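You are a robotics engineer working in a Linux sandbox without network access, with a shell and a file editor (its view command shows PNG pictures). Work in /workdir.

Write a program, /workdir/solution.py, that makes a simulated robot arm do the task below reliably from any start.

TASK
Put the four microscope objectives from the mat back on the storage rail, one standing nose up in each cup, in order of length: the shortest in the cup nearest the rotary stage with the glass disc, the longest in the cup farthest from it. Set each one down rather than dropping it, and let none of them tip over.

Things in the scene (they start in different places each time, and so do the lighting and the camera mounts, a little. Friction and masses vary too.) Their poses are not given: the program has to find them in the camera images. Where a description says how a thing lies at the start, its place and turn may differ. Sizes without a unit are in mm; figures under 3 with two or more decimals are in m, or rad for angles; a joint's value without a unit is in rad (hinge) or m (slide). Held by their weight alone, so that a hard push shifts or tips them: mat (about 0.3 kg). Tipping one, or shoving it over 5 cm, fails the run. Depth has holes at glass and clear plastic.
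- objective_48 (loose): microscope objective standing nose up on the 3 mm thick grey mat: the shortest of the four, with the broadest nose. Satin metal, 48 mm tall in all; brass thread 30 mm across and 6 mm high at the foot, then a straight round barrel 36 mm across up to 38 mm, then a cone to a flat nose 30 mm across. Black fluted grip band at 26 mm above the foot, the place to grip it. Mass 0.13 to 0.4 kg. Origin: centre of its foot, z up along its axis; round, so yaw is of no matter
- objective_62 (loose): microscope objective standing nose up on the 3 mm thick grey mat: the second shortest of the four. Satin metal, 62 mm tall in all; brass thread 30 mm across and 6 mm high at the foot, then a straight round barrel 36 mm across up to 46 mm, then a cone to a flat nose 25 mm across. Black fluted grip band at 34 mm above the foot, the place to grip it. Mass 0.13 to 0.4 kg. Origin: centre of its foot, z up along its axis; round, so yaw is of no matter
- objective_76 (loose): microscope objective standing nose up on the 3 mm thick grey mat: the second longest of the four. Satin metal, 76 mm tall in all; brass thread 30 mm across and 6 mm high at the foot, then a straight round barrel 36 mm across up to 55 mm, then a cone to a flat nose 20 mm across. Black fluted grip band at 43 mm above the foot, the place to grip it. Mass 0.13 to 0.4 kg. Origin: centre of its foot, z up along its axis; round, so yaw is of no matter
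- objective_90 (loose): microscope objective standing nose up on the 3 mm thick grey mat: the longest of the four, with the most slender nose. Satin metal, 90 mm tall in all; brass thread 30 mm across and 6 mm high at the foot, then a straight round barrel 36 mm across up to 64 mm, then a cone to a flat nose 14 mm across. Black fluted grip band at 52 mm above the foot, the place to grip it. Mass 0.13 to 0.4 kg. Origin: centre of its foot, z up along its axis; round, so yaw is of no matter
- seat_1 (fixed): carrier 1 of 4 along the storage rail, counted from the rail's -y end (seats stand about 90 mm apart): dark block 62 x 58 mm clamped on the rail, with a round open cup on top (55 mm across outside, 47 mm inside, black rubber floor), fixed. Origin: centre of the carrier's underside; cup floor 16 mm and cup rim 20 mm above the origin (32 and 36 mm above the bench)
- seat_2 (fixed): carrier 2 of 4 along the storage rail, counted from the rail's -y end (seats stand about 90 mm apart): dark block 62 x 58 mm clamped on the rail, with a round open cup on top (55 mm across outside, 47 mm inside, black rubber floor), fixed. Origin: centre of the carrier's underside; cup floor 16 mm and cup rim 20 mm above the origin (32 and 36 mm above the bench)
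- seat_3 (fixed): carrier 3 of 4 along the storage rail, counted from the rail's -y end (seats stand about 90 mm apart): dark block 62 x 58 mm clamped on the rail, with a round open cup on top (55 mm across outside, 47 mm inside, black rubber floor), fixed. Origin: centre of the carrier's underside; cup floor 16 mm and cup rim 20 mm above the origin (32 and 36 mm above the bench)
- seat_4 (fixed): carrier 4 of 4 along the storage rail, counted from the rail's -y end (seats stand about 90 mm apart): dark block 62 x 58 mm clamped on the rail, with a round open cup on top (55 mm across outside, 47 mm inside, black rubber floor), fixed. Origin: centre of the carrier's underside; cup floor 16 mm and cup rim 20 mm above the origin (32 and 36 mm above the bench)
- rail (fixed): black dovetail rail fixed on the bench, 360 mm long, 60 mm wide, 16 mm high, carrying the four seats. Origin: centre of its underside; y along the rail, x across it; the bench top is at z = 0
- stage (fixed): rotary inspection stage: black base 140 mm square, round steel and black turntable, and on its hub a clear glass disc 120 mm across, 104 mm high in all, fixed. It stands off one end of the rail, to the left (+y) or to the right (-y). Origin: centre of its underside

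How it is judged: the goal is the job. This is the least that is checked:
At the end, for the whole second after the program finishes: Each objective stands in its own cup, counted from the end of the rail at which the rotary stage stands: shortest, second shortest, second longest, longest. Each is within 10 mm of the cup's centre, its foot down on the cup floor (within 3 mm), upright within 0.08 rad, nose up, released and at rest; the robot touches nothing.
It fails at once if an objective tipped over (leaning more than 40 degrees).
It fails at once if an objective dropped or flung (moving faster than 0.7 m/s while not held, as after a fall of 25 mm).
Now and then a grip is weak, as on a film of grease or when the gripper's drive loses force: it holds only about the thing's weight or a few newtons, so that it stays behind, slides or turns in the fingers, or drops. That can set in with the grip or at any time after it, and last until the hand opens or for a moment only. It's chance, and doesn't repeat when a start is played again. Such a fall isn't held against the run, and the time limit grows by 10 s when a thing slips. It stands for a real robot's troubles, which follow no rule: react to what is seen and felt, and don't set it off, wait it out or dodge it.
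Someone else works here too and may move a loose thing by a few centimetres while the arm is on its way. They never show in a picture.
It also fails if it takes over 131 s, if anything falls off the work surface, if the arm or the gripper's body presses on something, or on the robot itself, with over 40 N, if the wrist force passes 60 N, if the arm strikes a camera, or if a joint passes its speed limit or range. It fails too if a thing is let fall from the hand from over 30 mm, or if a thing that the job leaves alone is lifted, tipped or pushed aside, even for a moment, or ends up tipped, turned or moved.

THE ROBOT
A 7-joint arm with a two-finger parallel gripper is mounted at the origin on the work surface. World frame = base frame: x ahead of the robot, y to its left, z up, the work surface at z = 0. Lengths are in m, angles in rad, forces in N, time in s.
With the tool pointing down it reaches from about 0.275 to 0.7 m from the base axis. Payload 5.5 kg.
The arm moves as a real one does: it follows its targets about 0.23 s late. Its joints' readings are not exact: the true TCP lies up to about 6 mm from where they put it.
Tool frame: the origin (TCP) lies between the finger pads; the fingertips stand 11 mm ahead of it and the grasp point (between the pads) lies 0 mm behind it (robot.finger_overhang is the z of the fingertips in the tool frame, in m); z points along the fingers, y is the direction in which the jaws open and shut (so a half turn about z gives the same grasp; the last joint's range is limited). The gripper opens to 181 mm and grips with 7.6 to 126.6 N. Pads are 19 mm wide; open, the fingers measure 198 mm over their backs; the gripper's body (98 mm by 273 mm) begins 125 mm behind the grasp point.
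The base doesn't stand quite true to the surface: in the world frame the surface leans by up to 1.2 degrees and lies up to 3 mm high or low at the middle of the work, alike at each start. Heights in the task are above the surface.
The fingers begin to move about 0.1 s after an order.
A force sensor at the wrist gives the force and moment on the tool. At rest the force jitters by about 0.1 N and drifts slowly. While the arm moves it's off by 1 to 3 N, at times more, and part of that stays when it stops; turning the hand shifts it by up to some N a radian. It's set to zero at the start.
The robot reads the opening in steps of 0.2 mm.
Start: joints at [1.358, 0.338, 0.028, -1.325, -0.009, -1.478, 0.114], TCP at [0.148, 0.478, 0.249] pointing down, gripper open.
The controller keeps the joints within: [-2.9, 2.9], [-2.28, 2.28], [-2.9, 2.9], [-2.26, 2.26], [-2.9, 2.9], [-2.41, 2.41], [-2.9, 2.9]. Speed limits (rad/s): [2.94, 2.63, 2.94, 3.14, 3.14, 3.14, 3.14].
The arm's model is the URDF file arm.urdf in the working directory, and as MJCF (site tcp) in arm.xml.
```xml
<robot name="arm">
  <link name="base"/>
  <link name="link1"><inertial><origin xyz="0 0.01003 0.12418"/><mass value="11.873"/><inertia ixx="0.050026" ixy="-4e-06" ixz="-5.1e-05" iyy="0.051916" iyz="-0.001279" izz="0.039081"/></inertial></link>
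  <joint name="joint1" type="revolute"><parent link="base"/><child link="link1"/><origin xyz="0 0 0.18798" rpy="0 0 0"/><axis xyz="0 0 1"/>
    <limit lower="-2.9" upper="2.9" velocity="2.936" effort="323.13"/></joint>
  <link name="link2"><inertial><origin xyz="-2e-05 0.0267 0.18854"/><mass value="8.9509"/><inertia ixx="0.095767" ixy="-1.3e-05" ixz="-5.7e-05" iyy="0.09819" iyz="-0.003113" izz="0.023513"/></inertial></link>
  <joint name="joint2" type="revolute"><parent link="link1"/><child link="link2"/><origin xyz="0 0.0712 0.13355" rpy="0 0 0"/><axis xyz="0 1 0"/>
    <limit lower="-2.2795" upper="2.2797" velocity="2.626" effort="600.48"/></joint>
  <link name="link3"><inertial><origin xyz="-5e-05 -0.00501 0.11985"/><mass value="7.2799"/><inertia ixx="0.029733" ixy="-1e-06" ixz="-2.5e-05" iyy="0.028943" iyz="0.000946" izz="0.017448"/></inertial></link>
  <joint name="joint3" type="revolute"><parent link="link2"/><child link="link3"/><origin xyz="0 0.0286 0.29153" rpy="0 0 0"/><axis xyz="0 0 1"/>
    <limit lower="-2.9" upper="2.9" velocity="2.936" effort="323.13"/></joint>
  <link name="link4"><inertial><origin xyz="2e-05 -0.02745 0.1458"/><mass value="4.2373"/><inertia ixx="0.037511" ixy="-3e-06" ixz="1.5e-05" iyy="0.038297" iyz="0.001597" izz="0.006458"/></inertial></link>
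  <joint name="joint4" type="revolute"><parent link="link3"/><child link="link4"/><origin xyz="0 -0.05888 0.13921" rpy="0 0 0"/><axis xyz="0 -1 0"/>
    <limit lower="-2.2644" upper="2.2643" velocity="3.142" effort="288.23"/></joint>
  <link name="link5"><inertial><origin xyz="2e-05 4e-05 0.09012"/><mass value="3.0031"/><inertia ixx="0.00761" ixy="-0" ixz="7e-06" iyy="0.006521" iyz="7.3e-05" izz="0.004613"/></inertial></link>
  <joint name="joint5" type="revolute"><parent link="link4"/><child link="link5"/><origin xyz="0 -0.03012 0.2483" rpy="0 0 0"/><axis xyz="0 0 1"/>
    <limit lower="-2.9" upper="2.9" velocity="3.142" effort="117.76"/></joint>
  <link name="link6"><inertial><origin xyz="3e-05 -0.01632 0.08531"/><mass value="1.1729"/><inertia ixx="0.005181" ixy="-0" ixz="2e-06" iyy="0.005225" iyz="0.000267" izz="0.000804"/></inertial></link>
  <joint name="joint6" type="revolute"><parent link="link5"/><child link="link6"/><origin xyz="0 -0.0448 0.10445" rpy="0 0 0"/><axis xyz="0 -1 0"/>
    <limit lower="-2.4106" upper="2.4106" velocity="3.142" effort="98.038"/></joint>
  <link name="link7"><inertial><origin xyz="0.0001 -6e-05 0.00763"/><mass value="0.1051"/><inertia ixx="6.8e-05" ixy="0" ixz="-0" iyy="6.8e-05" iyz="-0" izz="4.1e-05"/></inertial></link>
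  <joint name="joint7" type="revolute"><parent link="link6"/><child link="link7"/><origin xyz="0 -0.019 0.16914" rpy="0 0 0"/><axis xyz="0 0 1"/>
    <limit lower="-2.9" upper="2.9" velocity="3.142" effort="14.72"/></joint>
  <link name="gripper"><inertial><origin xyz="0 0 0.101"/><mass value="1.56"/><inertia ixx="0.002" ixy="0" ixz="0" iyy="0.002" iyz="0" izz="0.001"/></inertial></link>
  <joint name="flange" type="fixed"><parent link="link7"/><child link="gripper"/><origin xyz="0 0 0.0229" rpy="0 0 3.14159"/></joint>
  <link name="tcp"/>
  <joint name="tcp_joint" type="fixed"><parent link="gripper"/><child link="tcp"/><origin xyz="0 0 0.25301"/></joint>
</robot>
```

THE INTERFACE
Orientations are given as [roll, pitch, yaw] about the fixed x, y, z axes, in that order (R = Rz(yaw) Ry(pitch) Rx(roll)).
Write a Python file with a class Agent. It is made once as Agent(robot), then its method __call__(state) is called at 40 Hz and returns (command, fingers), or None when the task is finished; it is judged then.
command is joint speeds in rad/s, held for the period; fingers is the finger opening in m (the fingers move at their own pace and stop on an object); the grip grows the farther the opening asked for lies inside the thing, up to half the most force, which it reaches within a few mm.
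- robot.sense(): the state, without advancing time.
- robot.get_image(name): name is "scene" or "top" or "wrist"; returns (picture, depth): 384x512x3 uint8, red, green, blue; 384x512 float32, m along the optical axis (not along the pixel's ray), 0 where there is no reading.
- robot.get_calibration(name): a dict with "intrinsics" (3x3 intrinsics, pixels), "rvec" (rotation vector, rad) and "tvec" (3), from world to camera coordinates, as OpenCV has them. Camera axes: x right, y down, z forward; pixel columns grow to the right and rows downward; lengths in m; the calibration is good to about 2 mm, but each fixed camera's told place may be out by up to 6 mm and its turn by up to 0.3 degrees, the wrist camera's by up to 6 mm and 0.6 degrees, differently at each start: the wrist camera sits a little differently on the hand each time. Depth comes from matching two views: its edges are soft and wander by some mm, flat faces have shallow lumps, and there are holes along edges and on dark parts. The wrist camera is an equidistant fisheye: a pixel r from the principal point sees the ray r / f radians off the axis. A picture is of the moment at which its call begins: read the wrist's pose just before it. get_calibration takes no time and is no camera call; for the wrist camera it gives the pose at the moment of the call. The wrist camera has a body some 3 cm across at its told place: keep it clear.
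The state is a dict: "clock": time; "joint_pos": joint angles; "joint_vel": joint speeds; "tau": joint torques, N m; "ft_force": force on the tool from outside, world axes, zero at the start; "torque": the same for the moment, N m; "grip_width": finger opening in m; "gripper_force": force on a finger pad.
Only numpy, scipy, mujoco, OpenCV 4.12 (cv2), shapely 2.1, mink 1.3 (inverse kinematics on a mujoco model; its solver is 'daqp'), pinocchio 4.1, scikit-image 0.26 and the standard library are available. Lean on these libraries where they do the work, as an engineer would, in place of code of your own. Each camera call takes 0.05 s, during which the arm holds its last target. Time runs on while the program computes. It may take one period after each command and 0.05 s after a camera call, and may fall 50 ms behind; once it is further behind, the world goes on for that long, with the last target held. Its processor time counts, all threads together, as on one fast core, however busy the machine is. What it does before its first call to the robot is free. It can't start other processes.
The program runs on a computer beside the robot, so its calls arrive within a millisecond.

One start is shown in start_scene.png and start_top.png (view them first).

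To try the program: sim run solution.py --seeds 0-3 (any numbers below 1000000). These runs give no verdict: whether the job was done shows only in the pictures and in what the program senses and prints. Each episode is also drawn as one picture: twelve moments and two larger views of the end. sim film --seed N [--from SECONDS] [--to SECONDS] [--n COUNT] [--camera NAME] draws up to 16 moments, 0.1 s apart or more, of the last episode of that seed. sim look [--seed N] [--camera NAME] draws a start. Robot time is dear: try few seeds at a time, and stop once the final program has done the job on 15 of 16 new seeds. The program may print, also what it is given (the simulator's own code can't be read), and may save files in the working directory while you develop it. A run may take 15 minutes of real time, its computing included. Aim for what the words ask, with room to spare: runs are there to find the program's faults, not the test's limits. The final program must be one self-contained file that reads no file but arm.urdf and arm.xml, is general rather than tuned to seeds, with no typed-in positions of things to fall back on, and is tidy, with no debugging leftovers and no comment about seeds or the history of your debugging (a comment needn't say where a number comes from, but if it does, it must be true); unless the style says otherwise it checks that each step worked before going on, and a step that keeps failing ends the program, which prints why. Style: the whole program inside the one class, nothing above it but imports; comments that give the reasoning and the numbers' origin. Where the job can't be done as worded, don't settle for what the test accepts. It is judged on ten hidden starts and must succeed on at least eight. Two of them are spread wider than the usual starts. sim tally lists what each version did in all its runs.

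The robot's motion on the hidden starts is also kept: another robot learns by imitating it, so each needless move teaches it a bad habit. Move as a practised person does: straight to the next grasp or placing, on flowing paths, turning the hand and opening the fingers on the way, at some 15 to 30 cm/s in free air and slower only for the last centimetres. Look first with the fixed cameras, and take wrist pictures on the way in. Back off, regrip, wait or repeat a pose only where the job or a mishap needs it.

```bash
cd /workdir; ls -la; cat arm.xml; sim --help; nproc
```

View /workdir/start_scene.png

View /workdir/start_top.png

```text
total 504
drwxr-xr-x  3 agent agent   4096 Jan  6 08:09 .
drwxr-xr-x 23 root  root    4096 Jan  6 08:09 ..
-rw-r--r--  1 agent agent   3493 Jan  1  1970 arm.urdf
-rw-r--r--  1 agent agent   2426 Jan  1  1970 arm.xml
drwxr-xr-x  2 agent agent   4096 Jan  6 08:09 pics
-rw-r--r--  1 agent agent 265578 Jan  1  1970 start_scene.png
-rw-r--r--  1 agent agent 225650 Jan  1  1970 start_top.png
<mujoco model="arm">
  <compiler angle="radian" eulerseq="XYZ"/>
  <worldbody>
    <body name="link1" pos="0 0 0.18798" euler="0 0 0">
      <joint name="joint1" axis="0 0 1" range="-2.9 2.9" armature="12.3"/>
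      <inertial pos="0 0.01003 0.12418" mass="11.873" fullinertia="0.050026 0.051916 0.039081 -4e-06 -5.1e-05 -0.001279"/>
      <body name="link2" pos="0 0.0712 0.13355" euler="0 0 0">
        <joint name="joint2" axis="0 1 0" range="-2.2795 2.2797" armature="33.9"/>
        <inertial pos="-2e-05 0.0267 0.18854" mass="8.9509" fullinertia="0.095767 0.09819 0.023513 -1.3e-05 -5.7e-05 -0.003113"/>
        <body name="link3" pos="0 0.0286 0.29153" euler="0 0 0">
          <joint name="joint3" axis="0 0 1" range="-2.9 2.9" armature="11.5"/>
          <inertial pos="-5e-05 -0.00501 0.11985" mass="7.2799" fullinertia="0.029733 0.028943 0.017448 -1e-06 -2.5e-05 0.000946"/>
          <body name="link4" pos="0 -0.05888 0.13921" euler="0 0 0">
            <joint name="joint4" axis="0 -1 0" range="-2.2644 2.2643" armature="6.8"/>
            <inertial pos="2e-05 -0.02745 0.1458" mass="4.2373" fullinertia="0.037511 0.038297 0.006458 -3e-06 1.5e-05 0.001597"/>
            <body name="link5" pos="0 -0.03012 0.2483" euler="0 0 0">
              <joint name="joint5" axis="0 0 1" range="-2.9 2.9" armature="0.751"/>
              <inertial pos="2e-05 4e-05 0.09012" mass="3.0031" fullinertia="0.00761 0.006521 0.004613 -0 7e-06 7.3e-05"/>
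              <body name="link6" pos="0 -0.0448 0.10445" euler="0 0 0">
                <joint name="joint6" axis="0 -1 0" range="-2.4106 2.4106" armature="0.694"/>
                <inertial pos="3e-05 -0.01632 0.08531" mass="1.1729" fullinertia="0.005181 0.005225 0.000804 -0 2e-06 0.000267"/>
                <body name="link7" pos="0 -0.019 0.16914" euler="0 0 0">
                  <joint name="joint7" axis="0 0 1" range="-2.9 2.9" armature="0.0962"/>
                  <inertial pos="0.0001 -6e-05 0.00763" mass="0.1051" fullinertia="6.8e-05 6.8e-05 4.1e-05 0 -0 -0"/>
                  <body name="gripper" pos="0 0 0.0229" euler="0 0 3.14159">
                    <inertial pos="0 0 0.101" mass="1.56" diaginertia="0.002 0.002 0.001"/>
                    <site name="tcp" pos="0 0 0.25301"/>
                  </body>
                </body>
              </body>
            </body>
          </body>
        </body>
      </body>
    </body>
  </worldbody>
</mujoco>usage: sim [-h] {run,look,film,tally} ...

positional arguments:
  {run,look,film,tally}

options:
  -h, --help            show this help message and exit
4
```

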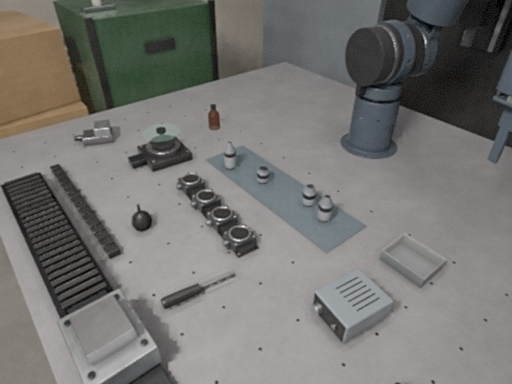

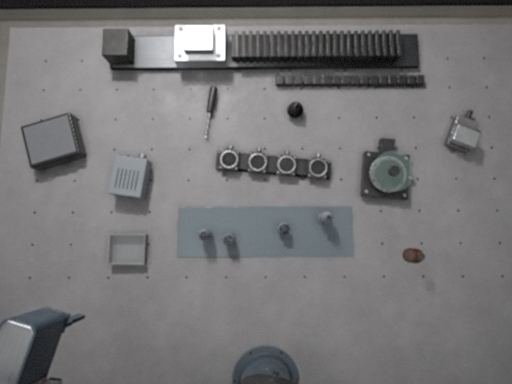

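```bash
cd /workdir; for c in run look film tally; do sim $c --help; done; ls pics; python -c "import matplotlib; print(matplotlib.__version__)"; python -V
mkdir -p data
cat > grab.py <<'E'
import numpy as np, pickle, time, os
class Agent:
    def __init__(s, robot):
        s.r=robot
    def __call__(s, st):
        d={'st':st}
        for n in ('top','scene','wrist'):
            d[n]=(s.r.get_image(n), s.r.get_calibration(n))
        d['top2']=(s.r.get_image('top'), s.r.get_calibration('top'))
        k=len(os.listdir('/workdir/data'))
        pickle.dump(d,open('/workdir/data/g%d_%d.pkl'%(k,os.getpid()),'wb'))
        print(k,os.getpid(),st, {n:d[n][1] for n in ('top','scene','wrist')}, [a for a in dir(s.r) if a[0]!='_'])
        return None
E
sim run grab.py --seeds 0-0; ls data pics
```

```text
usage: sim run [-h] [--seeds SEEDS] [--film] program

positional arguments:
  program

options:
  -h, --help     show this help message and exit
  --seeds SEEDS
  --film
usage: sim look [-h] [--seed SEED] [--camera CAMERA]

options:
  -h, --help       show this help message and exit
  --seed SEED
  --camera CAMERA
usage: sim film [-h] [--seed SEED] [--from START] [--to STOP] [--n N]
                [--camera CAMERA]

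options:
  -h, --help       show this help message and exit
  --seed SEED
  --from START
  --to STOP
  --n N
  --camera CAMERA
usage: sim tally [-h] [program]

positional arguments:
  program

options:
  -h, --help  show this help message and exit
Python 3.13.15
seed 0: ran (1.5 s)
  peaks (forces smoothed over 0.04 s; joint_speed as a share of its limit): {'wrist_N': 0.02, 'joint_speed': 0.0}
  printed:
    0 936 {'clock': 0.0, 'joint_pos': array([ 1.35779741,  0.33867938,  0.02809627, -1.32553531, -0.0092037 ,
           -1.47850663,  0.11410859]), 'joint_vel': array([-0.00175257, -0.00076625, -0.00133365, -0.00024036,  0.00083111,
            0.0028805 ,  0.00037359]), 'tau': array([-2.31795908e-01, -7.22916778e+01, -3.54508427e+00,  2.56168657e+01,
           -2.39176144e+00, -8.08454462e-02,  4.50654359e-02]), 'ft_force': array([0., 0., 0.]), 'torque': array([-0.00259733, -0.00168005, -0.0039068 ]), 'gripper_force': 0.0, 'grip_width': 0.18076799999999998} {'top': {'intrinsics': array([[382.045513  ,   0.        , 260.15903756],
           [  0.        , 382.045513  , 191.1470755 ],
           [  0.        ,   0.        ,   1.        ]]), 'rvec': array([ 2.14771526, -2.16460416,  0.12068019]), 'tvec': array([0.00418688, 0.55902972, 1.11794281])}, 'scene': {'intrinsics': array([[370.87762257,   0.        , 254.72396199],
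           [  0.        , 370.87762257, 194.59439193],
           [  0.        ,   0.        ,   1.        ]]), 'rvec': array([ 0.83062454,  2.44771128, -1.17918589]), 'tvec': array([ 0.41753524, -0.18094974,  1.33702902])}, 'wrist': {'intrinsics': array([[297.31863964,   0.        , 260.13851587],
           [  0.        , 297.31863964, 195.36295624],
           [  0.        ,   0.        ,   1.        ]]), 'rvec': array([-2.91926724,  0.44039814,  0.04221521]), 'tvec': array([-0.01441177,  0.46689581,  0.58137535])}} ['IKError', 'finger_overhang', 'get_calibration', 'get_image', 'sense']
1 run
data:
g0_936.pkl

pics:
Traceback (most recent call last):
  File "<string>", line 1, in <module>
    import matplotlib; print(matplotlib.__version__)
    ^^^^^^^^^^^^^^^^^
ModuleNotFoundError: No module named 'matplotlib'
```

```bash
cd /workdir; rm data/*; sed -i 's/print(k.*/print(k,os.getpid())/' grab.py; for s in 0 1 2 3 4 5 6 7 8 9 10 11; do sim run grab.py --seeds $s-$s | grep -v peaks|tr '\n' ' '; done; ls data pics
cat > v.py <<'E'
import pickle,glob,numpy as np,cv2
fs=sorted(glob.glob('data/g*.pkl'),key=lambda f:int(f[6:].split('_')[0]))
D=[pickle.load(open(f,'rb')) for f in fs]
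for n in ('top','scene'):
    ims=[d[n][0][0][...,::-1] for d in D]
    cv2.imwrite(f'm_{n}.png',np.vstack([np.hstack(ims[i:i+3]) for i in range(0,12,3)]))
d=D[0]
rows=[]
for n in ('top','scene','wrist'):
    im,z=d[n][0]
    zz=cv2.applyColorMap(cv2.normalize(np.clip(z,*np.percentile(z[z>0],[2,90])),None,0,255,cv2.NORM_MINMAX).astype(np.uint8),cv2.COLORMAP_TURBO);zz[z==0]=0
    rows.append(np.hstack([im[...,::-1],zz]))
cv2.imwrite('m.png',np.vstack(rows))
E
python v.py
```

View /workdir/m_top.png

View /workdir/m.png

```text
seed 0: ran (1.5 s)   printed:     0 1148 1 run seed 1: ran (1.5 s)   printed:     1 1157 1 run seed 2: ran (1.5 s)   printed:     2 1351 1 run seed 3: ran (1.5 s)   printed:     3 1545 1 run seed 4: ran (1.5 s)   printed:     4 1739 1 run seed 5: ran (1.5 s)   printed:     5 1933 1 run seed 6: ran (1.5 s)   printed:     6 2127 1 run seed 7: ran (1.5 s)   printed:     7 2321 1 run seed 8: ran (1.5 s)   printed:     8 2515 1 run seed 9: ran (1.5 s)   printed:     9 2709 1 run seed 10: ran (1.5 s)   printed:     10 2903 1 run seed 11: ran (1.5 s)   printed:     11 3097 1 run data:
g0_1148.pkl
g10_2903.pkl
g11_3097.pkl
g1_1157.pkl
g2_1351.pkl
g3_1545.pkl
g4_1739.pkl
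g5_1933.pkl
g6_2127.pkl
g7_2321.pkl
g8_2515.pkl
g9_2709.pkl

pics:
```

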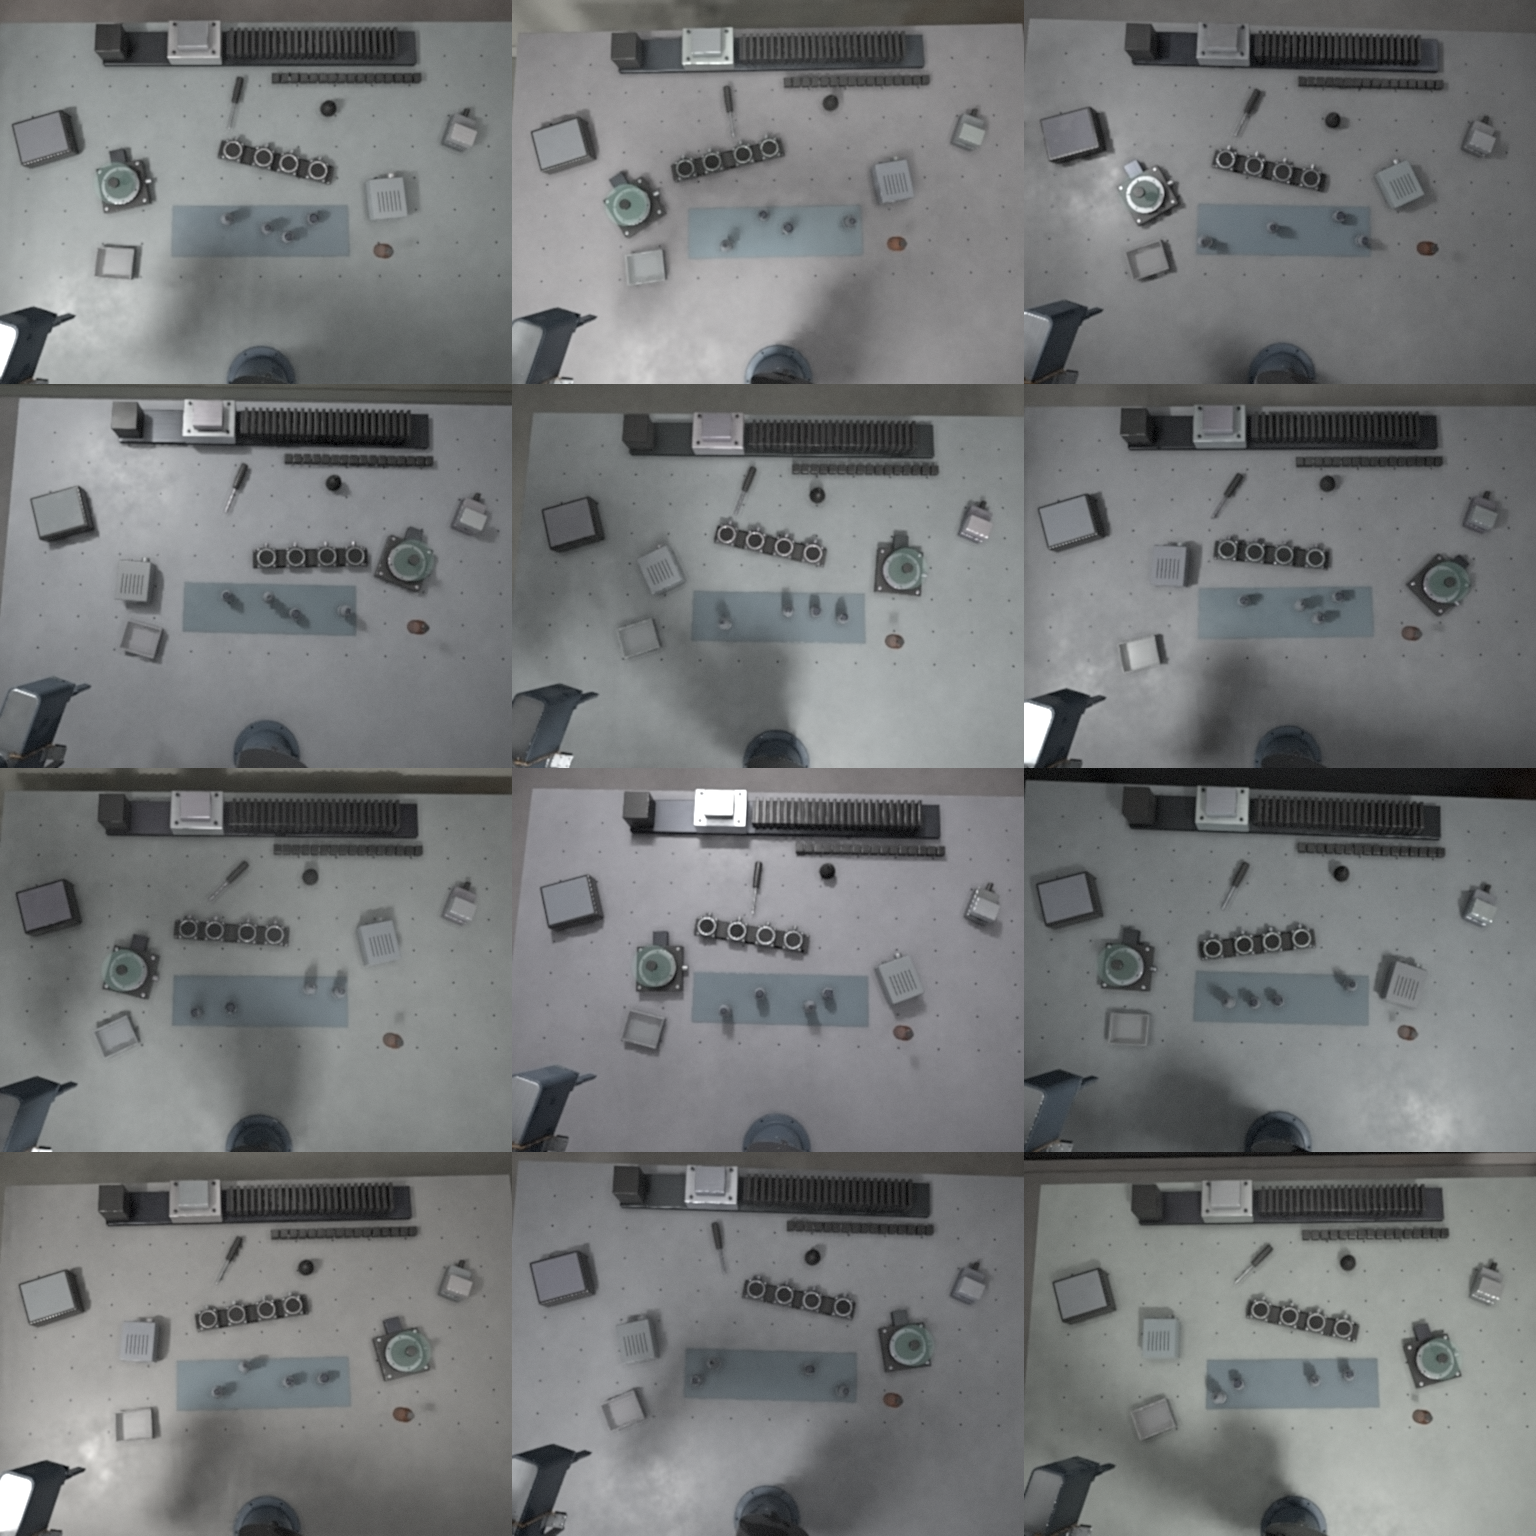

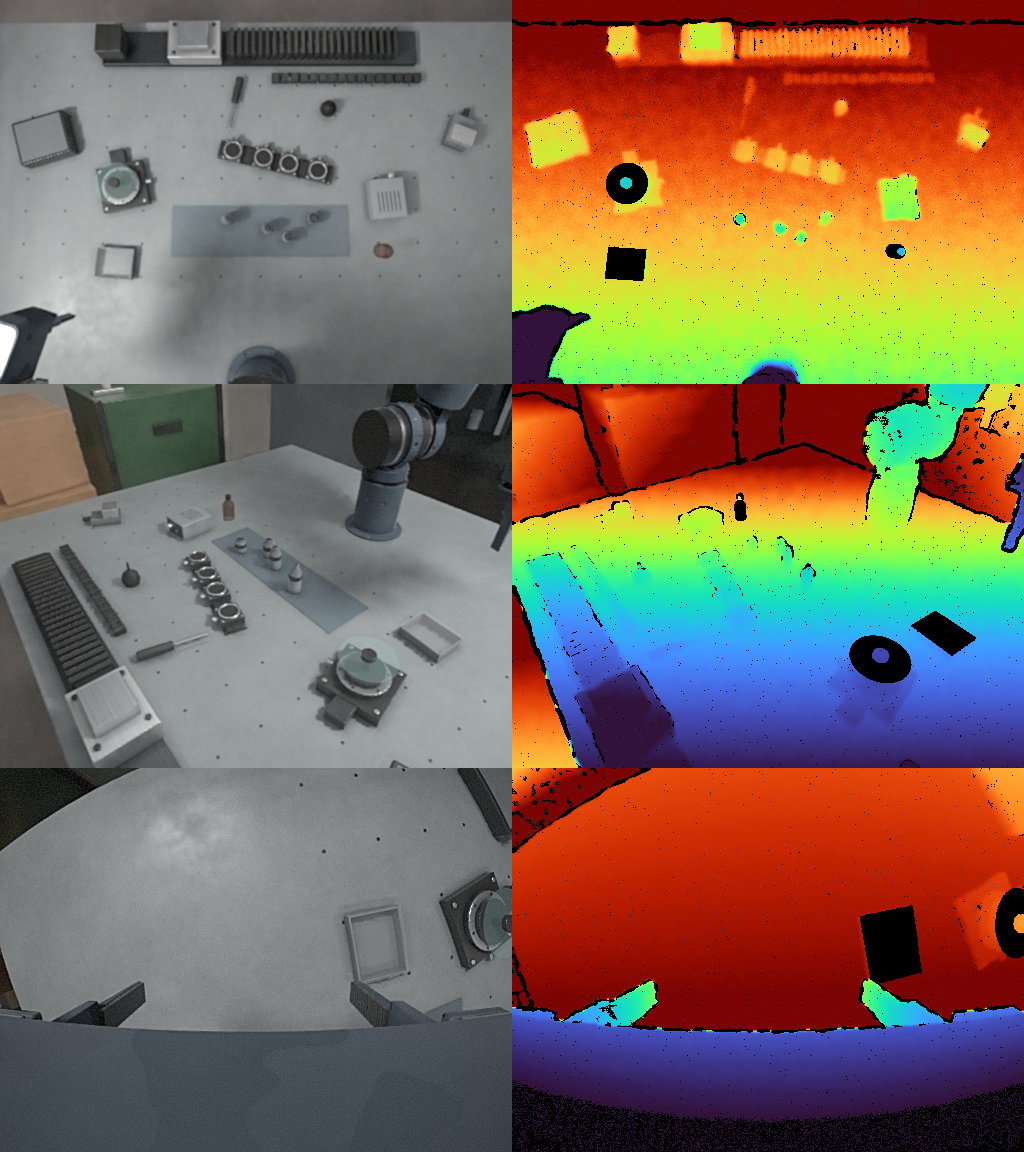

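```bash
cd /workdir; cat > c.py <<'E'
import pickle,glob,numpy as np,cv2,mujoco
from scipy.spatial.transform import Rotation as Rot
np.set_printoptions(precision=4,suppress=True,linewidth=160)
fs=sorted(glob.glob('data/g*.pkl'),key=lambda f:int(f[6:].split('_')[0]))
D=[pickle.load(open(f,'rb')) for f in fs]
M=mujoco.MjModel.from_xml_path('arm.xml');dd=mujoco.MjData(M)
def fk(q):
    dd.qpos[:]=q;mujoco.mj_kinematics(M,dd);return dd.site_xpos[0].copy(),dd.site_xmat[0].reshape(3,3).copy()
def cloud(z,c,fish=False):
    K=c['intrinsics'];v,u=np.mgrid[:384,:512];x=(u-K[0,2])/K[0,0];y=(v-K[1,2])/K[1,1]
    if fish:
        r=np.hypot(x,y)+1e-9;s=np.tan(r)/r;x=x*s;y=y*s
    P=np.stack([x*z,y*z,z],-1);R=cv2.Rodrigues(c['rvec'])[0]
    return (P-c['tvec'])@R
def campose(c):
    R=cv2.Rodrigues(c['rvec'])[0];return -R.T@c['tvec'],R.T
E
cat > v2.py <<'E'
from c import *
out=[]
for i,d in enumerate(D):
    p,R=fk(d['st']['joint_pos']);cp,cR=campose(d['wrist'][1])
    print(i,'wrist in tool',R.T@(cp-p),Rot.from_matrix(R.T@cR).as_euler('xyz',degrees=True),'top',campose(d['top'][1])[0],'scene',campose(d['scene'][1])[0])
    for n in ('top','scene','wrist'):
        z=d[n][0][1];P=cloud(z,d[n][1],n=='wrist');m=(z>0)&(abs(P[...,2])<.03)&(P[...,0]>.1)&(P[...,0]<.75)&(abs(P[...,1])<.6)
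        Q=P[m];A=np.c_[Q[:,0]-.45,Q[:,1],np.ones(len(Q))];w=np.ones(len(Q),bool)
        for t in (.01,.006,.004,.004):
            co=np.linalg.lstsq(A[w],Q[w,2],rcond=None)[0];r=Q[:,2]-A@co;w=abs(r)<t
        print('   ',n,co,r[w].std())
        if n=='top' and i<6:
            h=P[...,2]-((P[...,0]-.45)*co[0]+P[...,1]*co[1]+co[2])
            im=cv2.applyColorMap((np.clip((h+.01)/.11,0,1)*255).astype(np.uint8),cv2.COLORMAP_TURBO);im[z==0]=0
            out.append(cv2.resize(np.hstack([im[125:275,150:400],d[n][0][0][125:275,150:400,::-1]]),None,fx=3,fy=3,interpolation=cv2.INTER_NEAREST))
cv2.imwrite('m.png',np.vstack(out[:4]))
print(R,p)
for d in D[:5]:
  p,R=fk(d['st']['joint_pos'])
  z=d['wrist'][0][1];P=(cloud(z,d['wrist'][1],True)-p)@R
  for sg in (1,-1):
    for z0 in (.005,-.005,-.015,-.03,-.045,-.06):
        m=(z>0)&(abs(P[...,2]-z0)<.005)&(P[...,1]*sg>.05)&(abs(P[...,0])<.04)
        if m.sum(): print(sg,z0,m.sum(),np.percentile(P[m][:,0],[2,50,98]),np.percentile(P[m][:,1],[2,50,98]))
E
python v2.py
```

View /workdir/m.png

```text
0 wrist in tool [ 0.0689  0.0143 -0.2331] [-10.8932   0.0032  89.9836] top [ 0.4218 -0.0085  1.1766] scene [1.0541 0.6519 0.6772]
    top [-0.0045  0.0116  0.0005] 0.002020183818280621
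    scene [-0.0083  0.0133  0.0024] 0.0018068443610122383
    wrist [-0.0075  0.012   0.0052] 0.0009805761693313722
1 wrist in tool [ 0.0689  0.0143 -0.2331] [-10.8935   0.0032  89.9841] top [0.4043 0.0019 1.1978] scene [1.0568 0.6309 0.6386]
    top [-0.0045  0.0155 -0.0062] 0.0020591712499259864
    scene [-0.0025  0.0125 -0.0044] 0.0018145008883096393
    wrist [-0.0019  0.0094  0.0035] 0.0009892105948472176
2 wrist in tool [ 0.0689  0.0143 -0.2331] [-10.894    0.003   89.9846] top [0.4158 0.0188 1.2033] scene [1.0734 0.6582 0.6629]
    top [-0.0001  0.0104 -0.0005] 0.0020399074318401445
    scene [-0.0034  0.0146 -0.0067] 0.0018418468159478653
    wrist [0.0054 0.0102 0.0021] 0.0009911947298723348
3 wrist in tool [ 0.0689  0.0143 -0.2331] [-10.8935   0.0036  89.9838] top [0.4288 0.002  1.204 ] scene [1.0726 0.6427 0.6641]
    top [-0.0035  0.0071  0.0082] 0.002038834835223012
    scene [-0.0031  0.0082 -0.0017] 0.001810118311430676
    wrist [-0.0044  0.0103  0.0046] 0.0009668869246974243
4 wrist in tool [ 0.0689  0.0143 -0.2331] [-10.8937   0.0033  89.9847] top [ 0.4054 -0.0113  1.2011] scene [1.0702 0.6678 0.664 ]
    top [-0.0053  0.01   -0.0085] 0.002048162334699905
    scene [-0.0065  0.0105  0.005 ] 0.0018172378397669422
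    wrist [-0.0015  0.0091 -0.0011] 0.0009710936094225623
5 wrist in tool [ 0.0689  0.0143 -0.2331] [-10.8929   0.0033  89.9848] top [0.4143 0.0138 1.189 ] scene [1.0604 0.6398 0.6629]
    top [-0.0037  0.0105  0.0044] 0.0020475240439350915
    scene [-0.0069  0.0078  0.0018] 0.0018098245418030861
    wrist [ 0.0015  0.0116 -0.0023] 0.0009711374977765795
6 wrist in tool [ 0.0689  0.0143 -0.2331] [-10.8942   0.0028  89.9838] top [ 0.4414 -0.0122  1.191 ] scene [1.0558 0.6462 0.6697]
    top [-0.0031  0.0063  0.0008] 0.0020404383583849887
    scene [-0.0015  0.0092  0.0066] 0.001813163210600041
    wrist [-0.0029  0.0092  0.0051] 0.0009895893489864048
7 wrist in tool [ 0.0689  0.0143 -0.2331] [-10.8926   0.0032  89.9838] top [ 0.4011 -0.0074  1.1818] scene [1.0482 0.6351 0.638 ]
    top [-0.0002  0.0097  0.0002] 0.002039633760614949
    scene [-0.0078  0.0106  0.0028] 0.0017928778125316513
    wrist [0.0014 0.0048 0.0046] 0.0009823727680737817
8 wrist in tool [ 0.0689  0.0143 -0.2331] [-10.8944   0.0034  89.9832] top [0.4363 0.0104 1.1937] scene [1.0873 0.6515 0.6377]
    top [-0.0043  0.0102 -0.0003] 0.002037995372179374
    scene [-0.0007  0.0054  0.0012] 0.001812005684377302
    wrist [0.005  0.0086 0.0049] 0.0009839594628474621
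9 wrist in tool [ 0.0689  0.0143 -0.2331] [-10.8948   0.0031  89.9849] top [0.4147 0.0011 1.2025] scene [1.0616 0.6592 0.6499]
    top [-0.0023  0.0098 -0.0021] 0.002052139069299326
    scene [-0.0025  0.0129 -0.0058] 0.0017998203752083994
    wrist [0.0044 0.0167 0.0035] 0.0009670116650560728
10 wrist in tool [ 0.0689  0.0143 -0.2331] [-10.8932   0.0033  89.9843] top [ 0.4412 -0.0079  1.2079] scene [1.0572 0.657  0.6613]
    top [-0.0039  0.014   0.0027] 0.002037778069531244
    scene [-0.0003  0.0113  0.0003] 0.0017886586723669278
    wrist [-0.0037  0.0129 -0.0027] 0.0009846152097671055
11 wrist in tool [ 0.0689  0.0143 -0.2331] [-10.8933   0.0032  89.984 ] top [ 0.4113 -0.0064  1.2083] scene [1.0488 0.6685 0.6624]
    top [-0.0068  0.0095  0.0004] 0.002048145449385947
    scene [-0.0069  0.0086  0.0014] 0.0018176907385960388
    wrist [0.0084 0.007  0.0043] 0.0009758511943284466
[[ 0.2953  0.9554 -0.0004]
 [ 0.9554 -0.2953 -0.001 ]
 [-0.001  -0.0001 -1.    ]] [0.1475 0.4775 0.249 ]
1 0.005 45 [-0.0108  0.0025  0.0079] [0.0914 0.0941 0.1178]
1 -0.005 112 [-0.026   0.0029  0.008 ] [0.0908 0.0921 0.1126]
1 -0.015 110 [-0.0117  0.0017  0.0075] [0.091 0.092 0.105]
1 -0.03 147 [-0.0107  0.001   0.0079] [0.0917 0.0926 0.1088]
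1 -0.045 168 [-0.0095  0.0032  0.008 ] [0.0913 0.0925 0.1103]
1 -0.06 178 [-0.0062  0.004   0.0086] [0.0894 0.0923 0.1298]
-1 0.005 37 [-0.0278 -0.0023  0.0062] [-0.1579 -0.0911 -0.0884]
-1 -0.005 116 [-0.0149 -0.0002  0.0069] [-0.1    -0.0881 -0.0874]
-1 -0.015 131 [-0.0147  0.0002  0.0071] [-0.0996 -0.0886 -0.0875]
-1 -0.03 148 [-0.0129  0.0016  0.0074] [-0.1256 -0.0876 -0.0865]
-1 -0.045 199 [-0.0109  0.0013  0.0077] [-0.1065 -0.0872 -0.0857]
-1 -0.06 188 [-0.0062  0.0028  0.0086] [-0.1066 -0.0872 -0.0855]
1 0.005 44 [-0.0241  0.0019  0.0078] [0.0869 0.0883 0.1006]
1 -0.005 108 [-0.0241  0.0033  0.0084] [0.0866 0.0875 0.0985]
1 -0.015 133 [-0.0158  0.0023  0.0085] [0.0864 0.0875 0.0957]
1 -0.03 138 [-0.0131  0.0024  0.0089] [0.0868 0.088  0.0961]
1 -0.045 190 [-0.0092  0.006   0.009 ] [0.0863 0.0882 0.11  ]
1 -0.06 159 [-0.0042  0.0044  0.0119] [0.0861 0.0875 0.1062]
-1 0.005 52 [-0.0115 -0.0014  0.0068] [-0.1342 -0.0945 -0.0932]
-1 -0.005 120 [-0.0134  0.0002  0.0075] [-0.1324 -0.0938 -0.0926]
-1 -0.015 140 [-0.0117  0.0008  0.0077] [-0.1178 -0.0937 -0.0925]
-1 -0.03 171 [-0.0122  0.0008  0.0076] [-0.1132 -0.0936 -0.0927]
-1 -0.045 194 [-0.0092  0.0024  0.0086] [-0.1292 -0.094  -0.0924]
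-1 -0.06 179 [-0.0047  0.0038  0.0098] [-0.1345 -0.0942 -0.0874]
1 0.005 49 [-0.0347  0.0012  0.0064] [0.0852 0.094  0.1095]
1 -0.005 105 [-0.0154  0.002   0.0061] [0.092  0.0928 0.106 ]
1 -0.015 101 [-0.0107  0.0009  0.0064] [0.0913 0.0922 0.1014]
1 -0.03 140 [-0.0136  0.0023  0.0069] [0.091  0.0926 0.1219]
1 -0.045 181 [-0.0115  0.0014  0.0065] [0.0911 0.0925 0.1117]
1 -0.06 183 [-0.0069  0.0025  0.0086] [0.0903 0.0928 0.1353]
-1 0.005 79 [-0.0225 -0.0011  0.0057] [-0.1384 -0.0891 -0.0875]
-1 -0.005 122 [-0.0216 -0.0008  0.0062] [-0.1065 -0.0888 -0.0873]
-1 -0.015 134 [-0.0146 -0.0009  0.0064] [-0.1001 -0.0888 -0.0876]
-1 -0.03 170 [-0.0111  0.0003  0.0077] [-0.1036 -0.0888 -0.088 ]
-1 -0.045 183 [-0.0104  0.0014  0.007 ] [-0.0994 -0.0888 -0.0879]
-1 -0.06 224 [-0.0065  0.0027  0.0095] [-0.1009 -0.0887 -0.0856]
1 0.005 50 [-0.0204  0.0008  0.0116] [0.0912 0.0933 0.1024]
1 -0.005 116 [-0.0134  0.0064  0.011 ] [0.0905 0.0914 0.1616]
1 -0.015 111 [-0.0106  0.0056  0.011 ] [0.0906 0.0915 0.0992]
1 -0.03 141 [-0.0086  0.0056  0.011 ] [0.0898 0.0911 0.1004]
1 -0.045 189 [-0.0045  0.0083  0.0111] [0.0898 0.0914 0.1015]
1 -0.06 124 [-0.0004  0.007   0.0127] [0.0867 0.0912 0.0992]
-1 0.005 47 [-0.0238  0.0021  0.0088] [-0.1223 -0.0918 -0.0866]
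-1 -0.005 118 [-0.0186  0.003   0.01  ] [-0.1093 -0.0901 -0.0885]
-1 -0.015 133 [-0.0116  0.0027  0.0104] [-0.1098 -0.0899 -0.0888]
-1 -0.03 157 [-0.0109  0.0035  0.0103] [-0.1054 -0.0893 -0.0884]
-1 -0.045 192 [-0.0059  0.0054  0.0107] [-0.1014 -0.0898 -0.0885]
-1 -0.06 174 [-0.0017  0.0066  0.0121] [-0.1025 -0.0898 -0.0834]
1 0.005 71 [-0.0114  0.0041  0.0127] [0.0895 0.0917 0.1337]
1 -0.005 117 [-0.009   0.0055  0.0131] [0.0894 0.0906 0.1099]
1 -0.015 131 [-0.006   0.008   0.0129] [0.0894 0.0914 0.1254]
1 -0.03 126 [-0.0027  0.0084  0.0124] [0.0907 0.0914 0.1218]
1 -0.045 127 [0.0018 0.0113 0.0138] [0.09   0.0918 0.1254]
1 -0.06 122 [0.0073 0.0118 0.0176] [0.0864 0.0928 0.1295]
-1 0.005 102 [-0.0113  0.0029  0.0109] [-0.1241 -0.09   -0.0885]
-1 -0.005 119 [-0.0078  0.0044  0.0106] [-0.1122 -0.09   -0.0886]
-1 -0.015 121 [-0.0064  0.0043  0.0112] [-0.1113 -0.0895 -0.0884]
-1 -0.03 146 [-0.0033  0.0056  0.0115] [-0.1041 -0.0891 -0.0873]
-1 -0.045 137 [0.0007 0.0088 0.0115] [-0.1163 -0.09   -0.0862]
-1 -0.06 111 [0.0065 0.0105 0.0163] [-0.1087 -0.0913 -0.0827]
```

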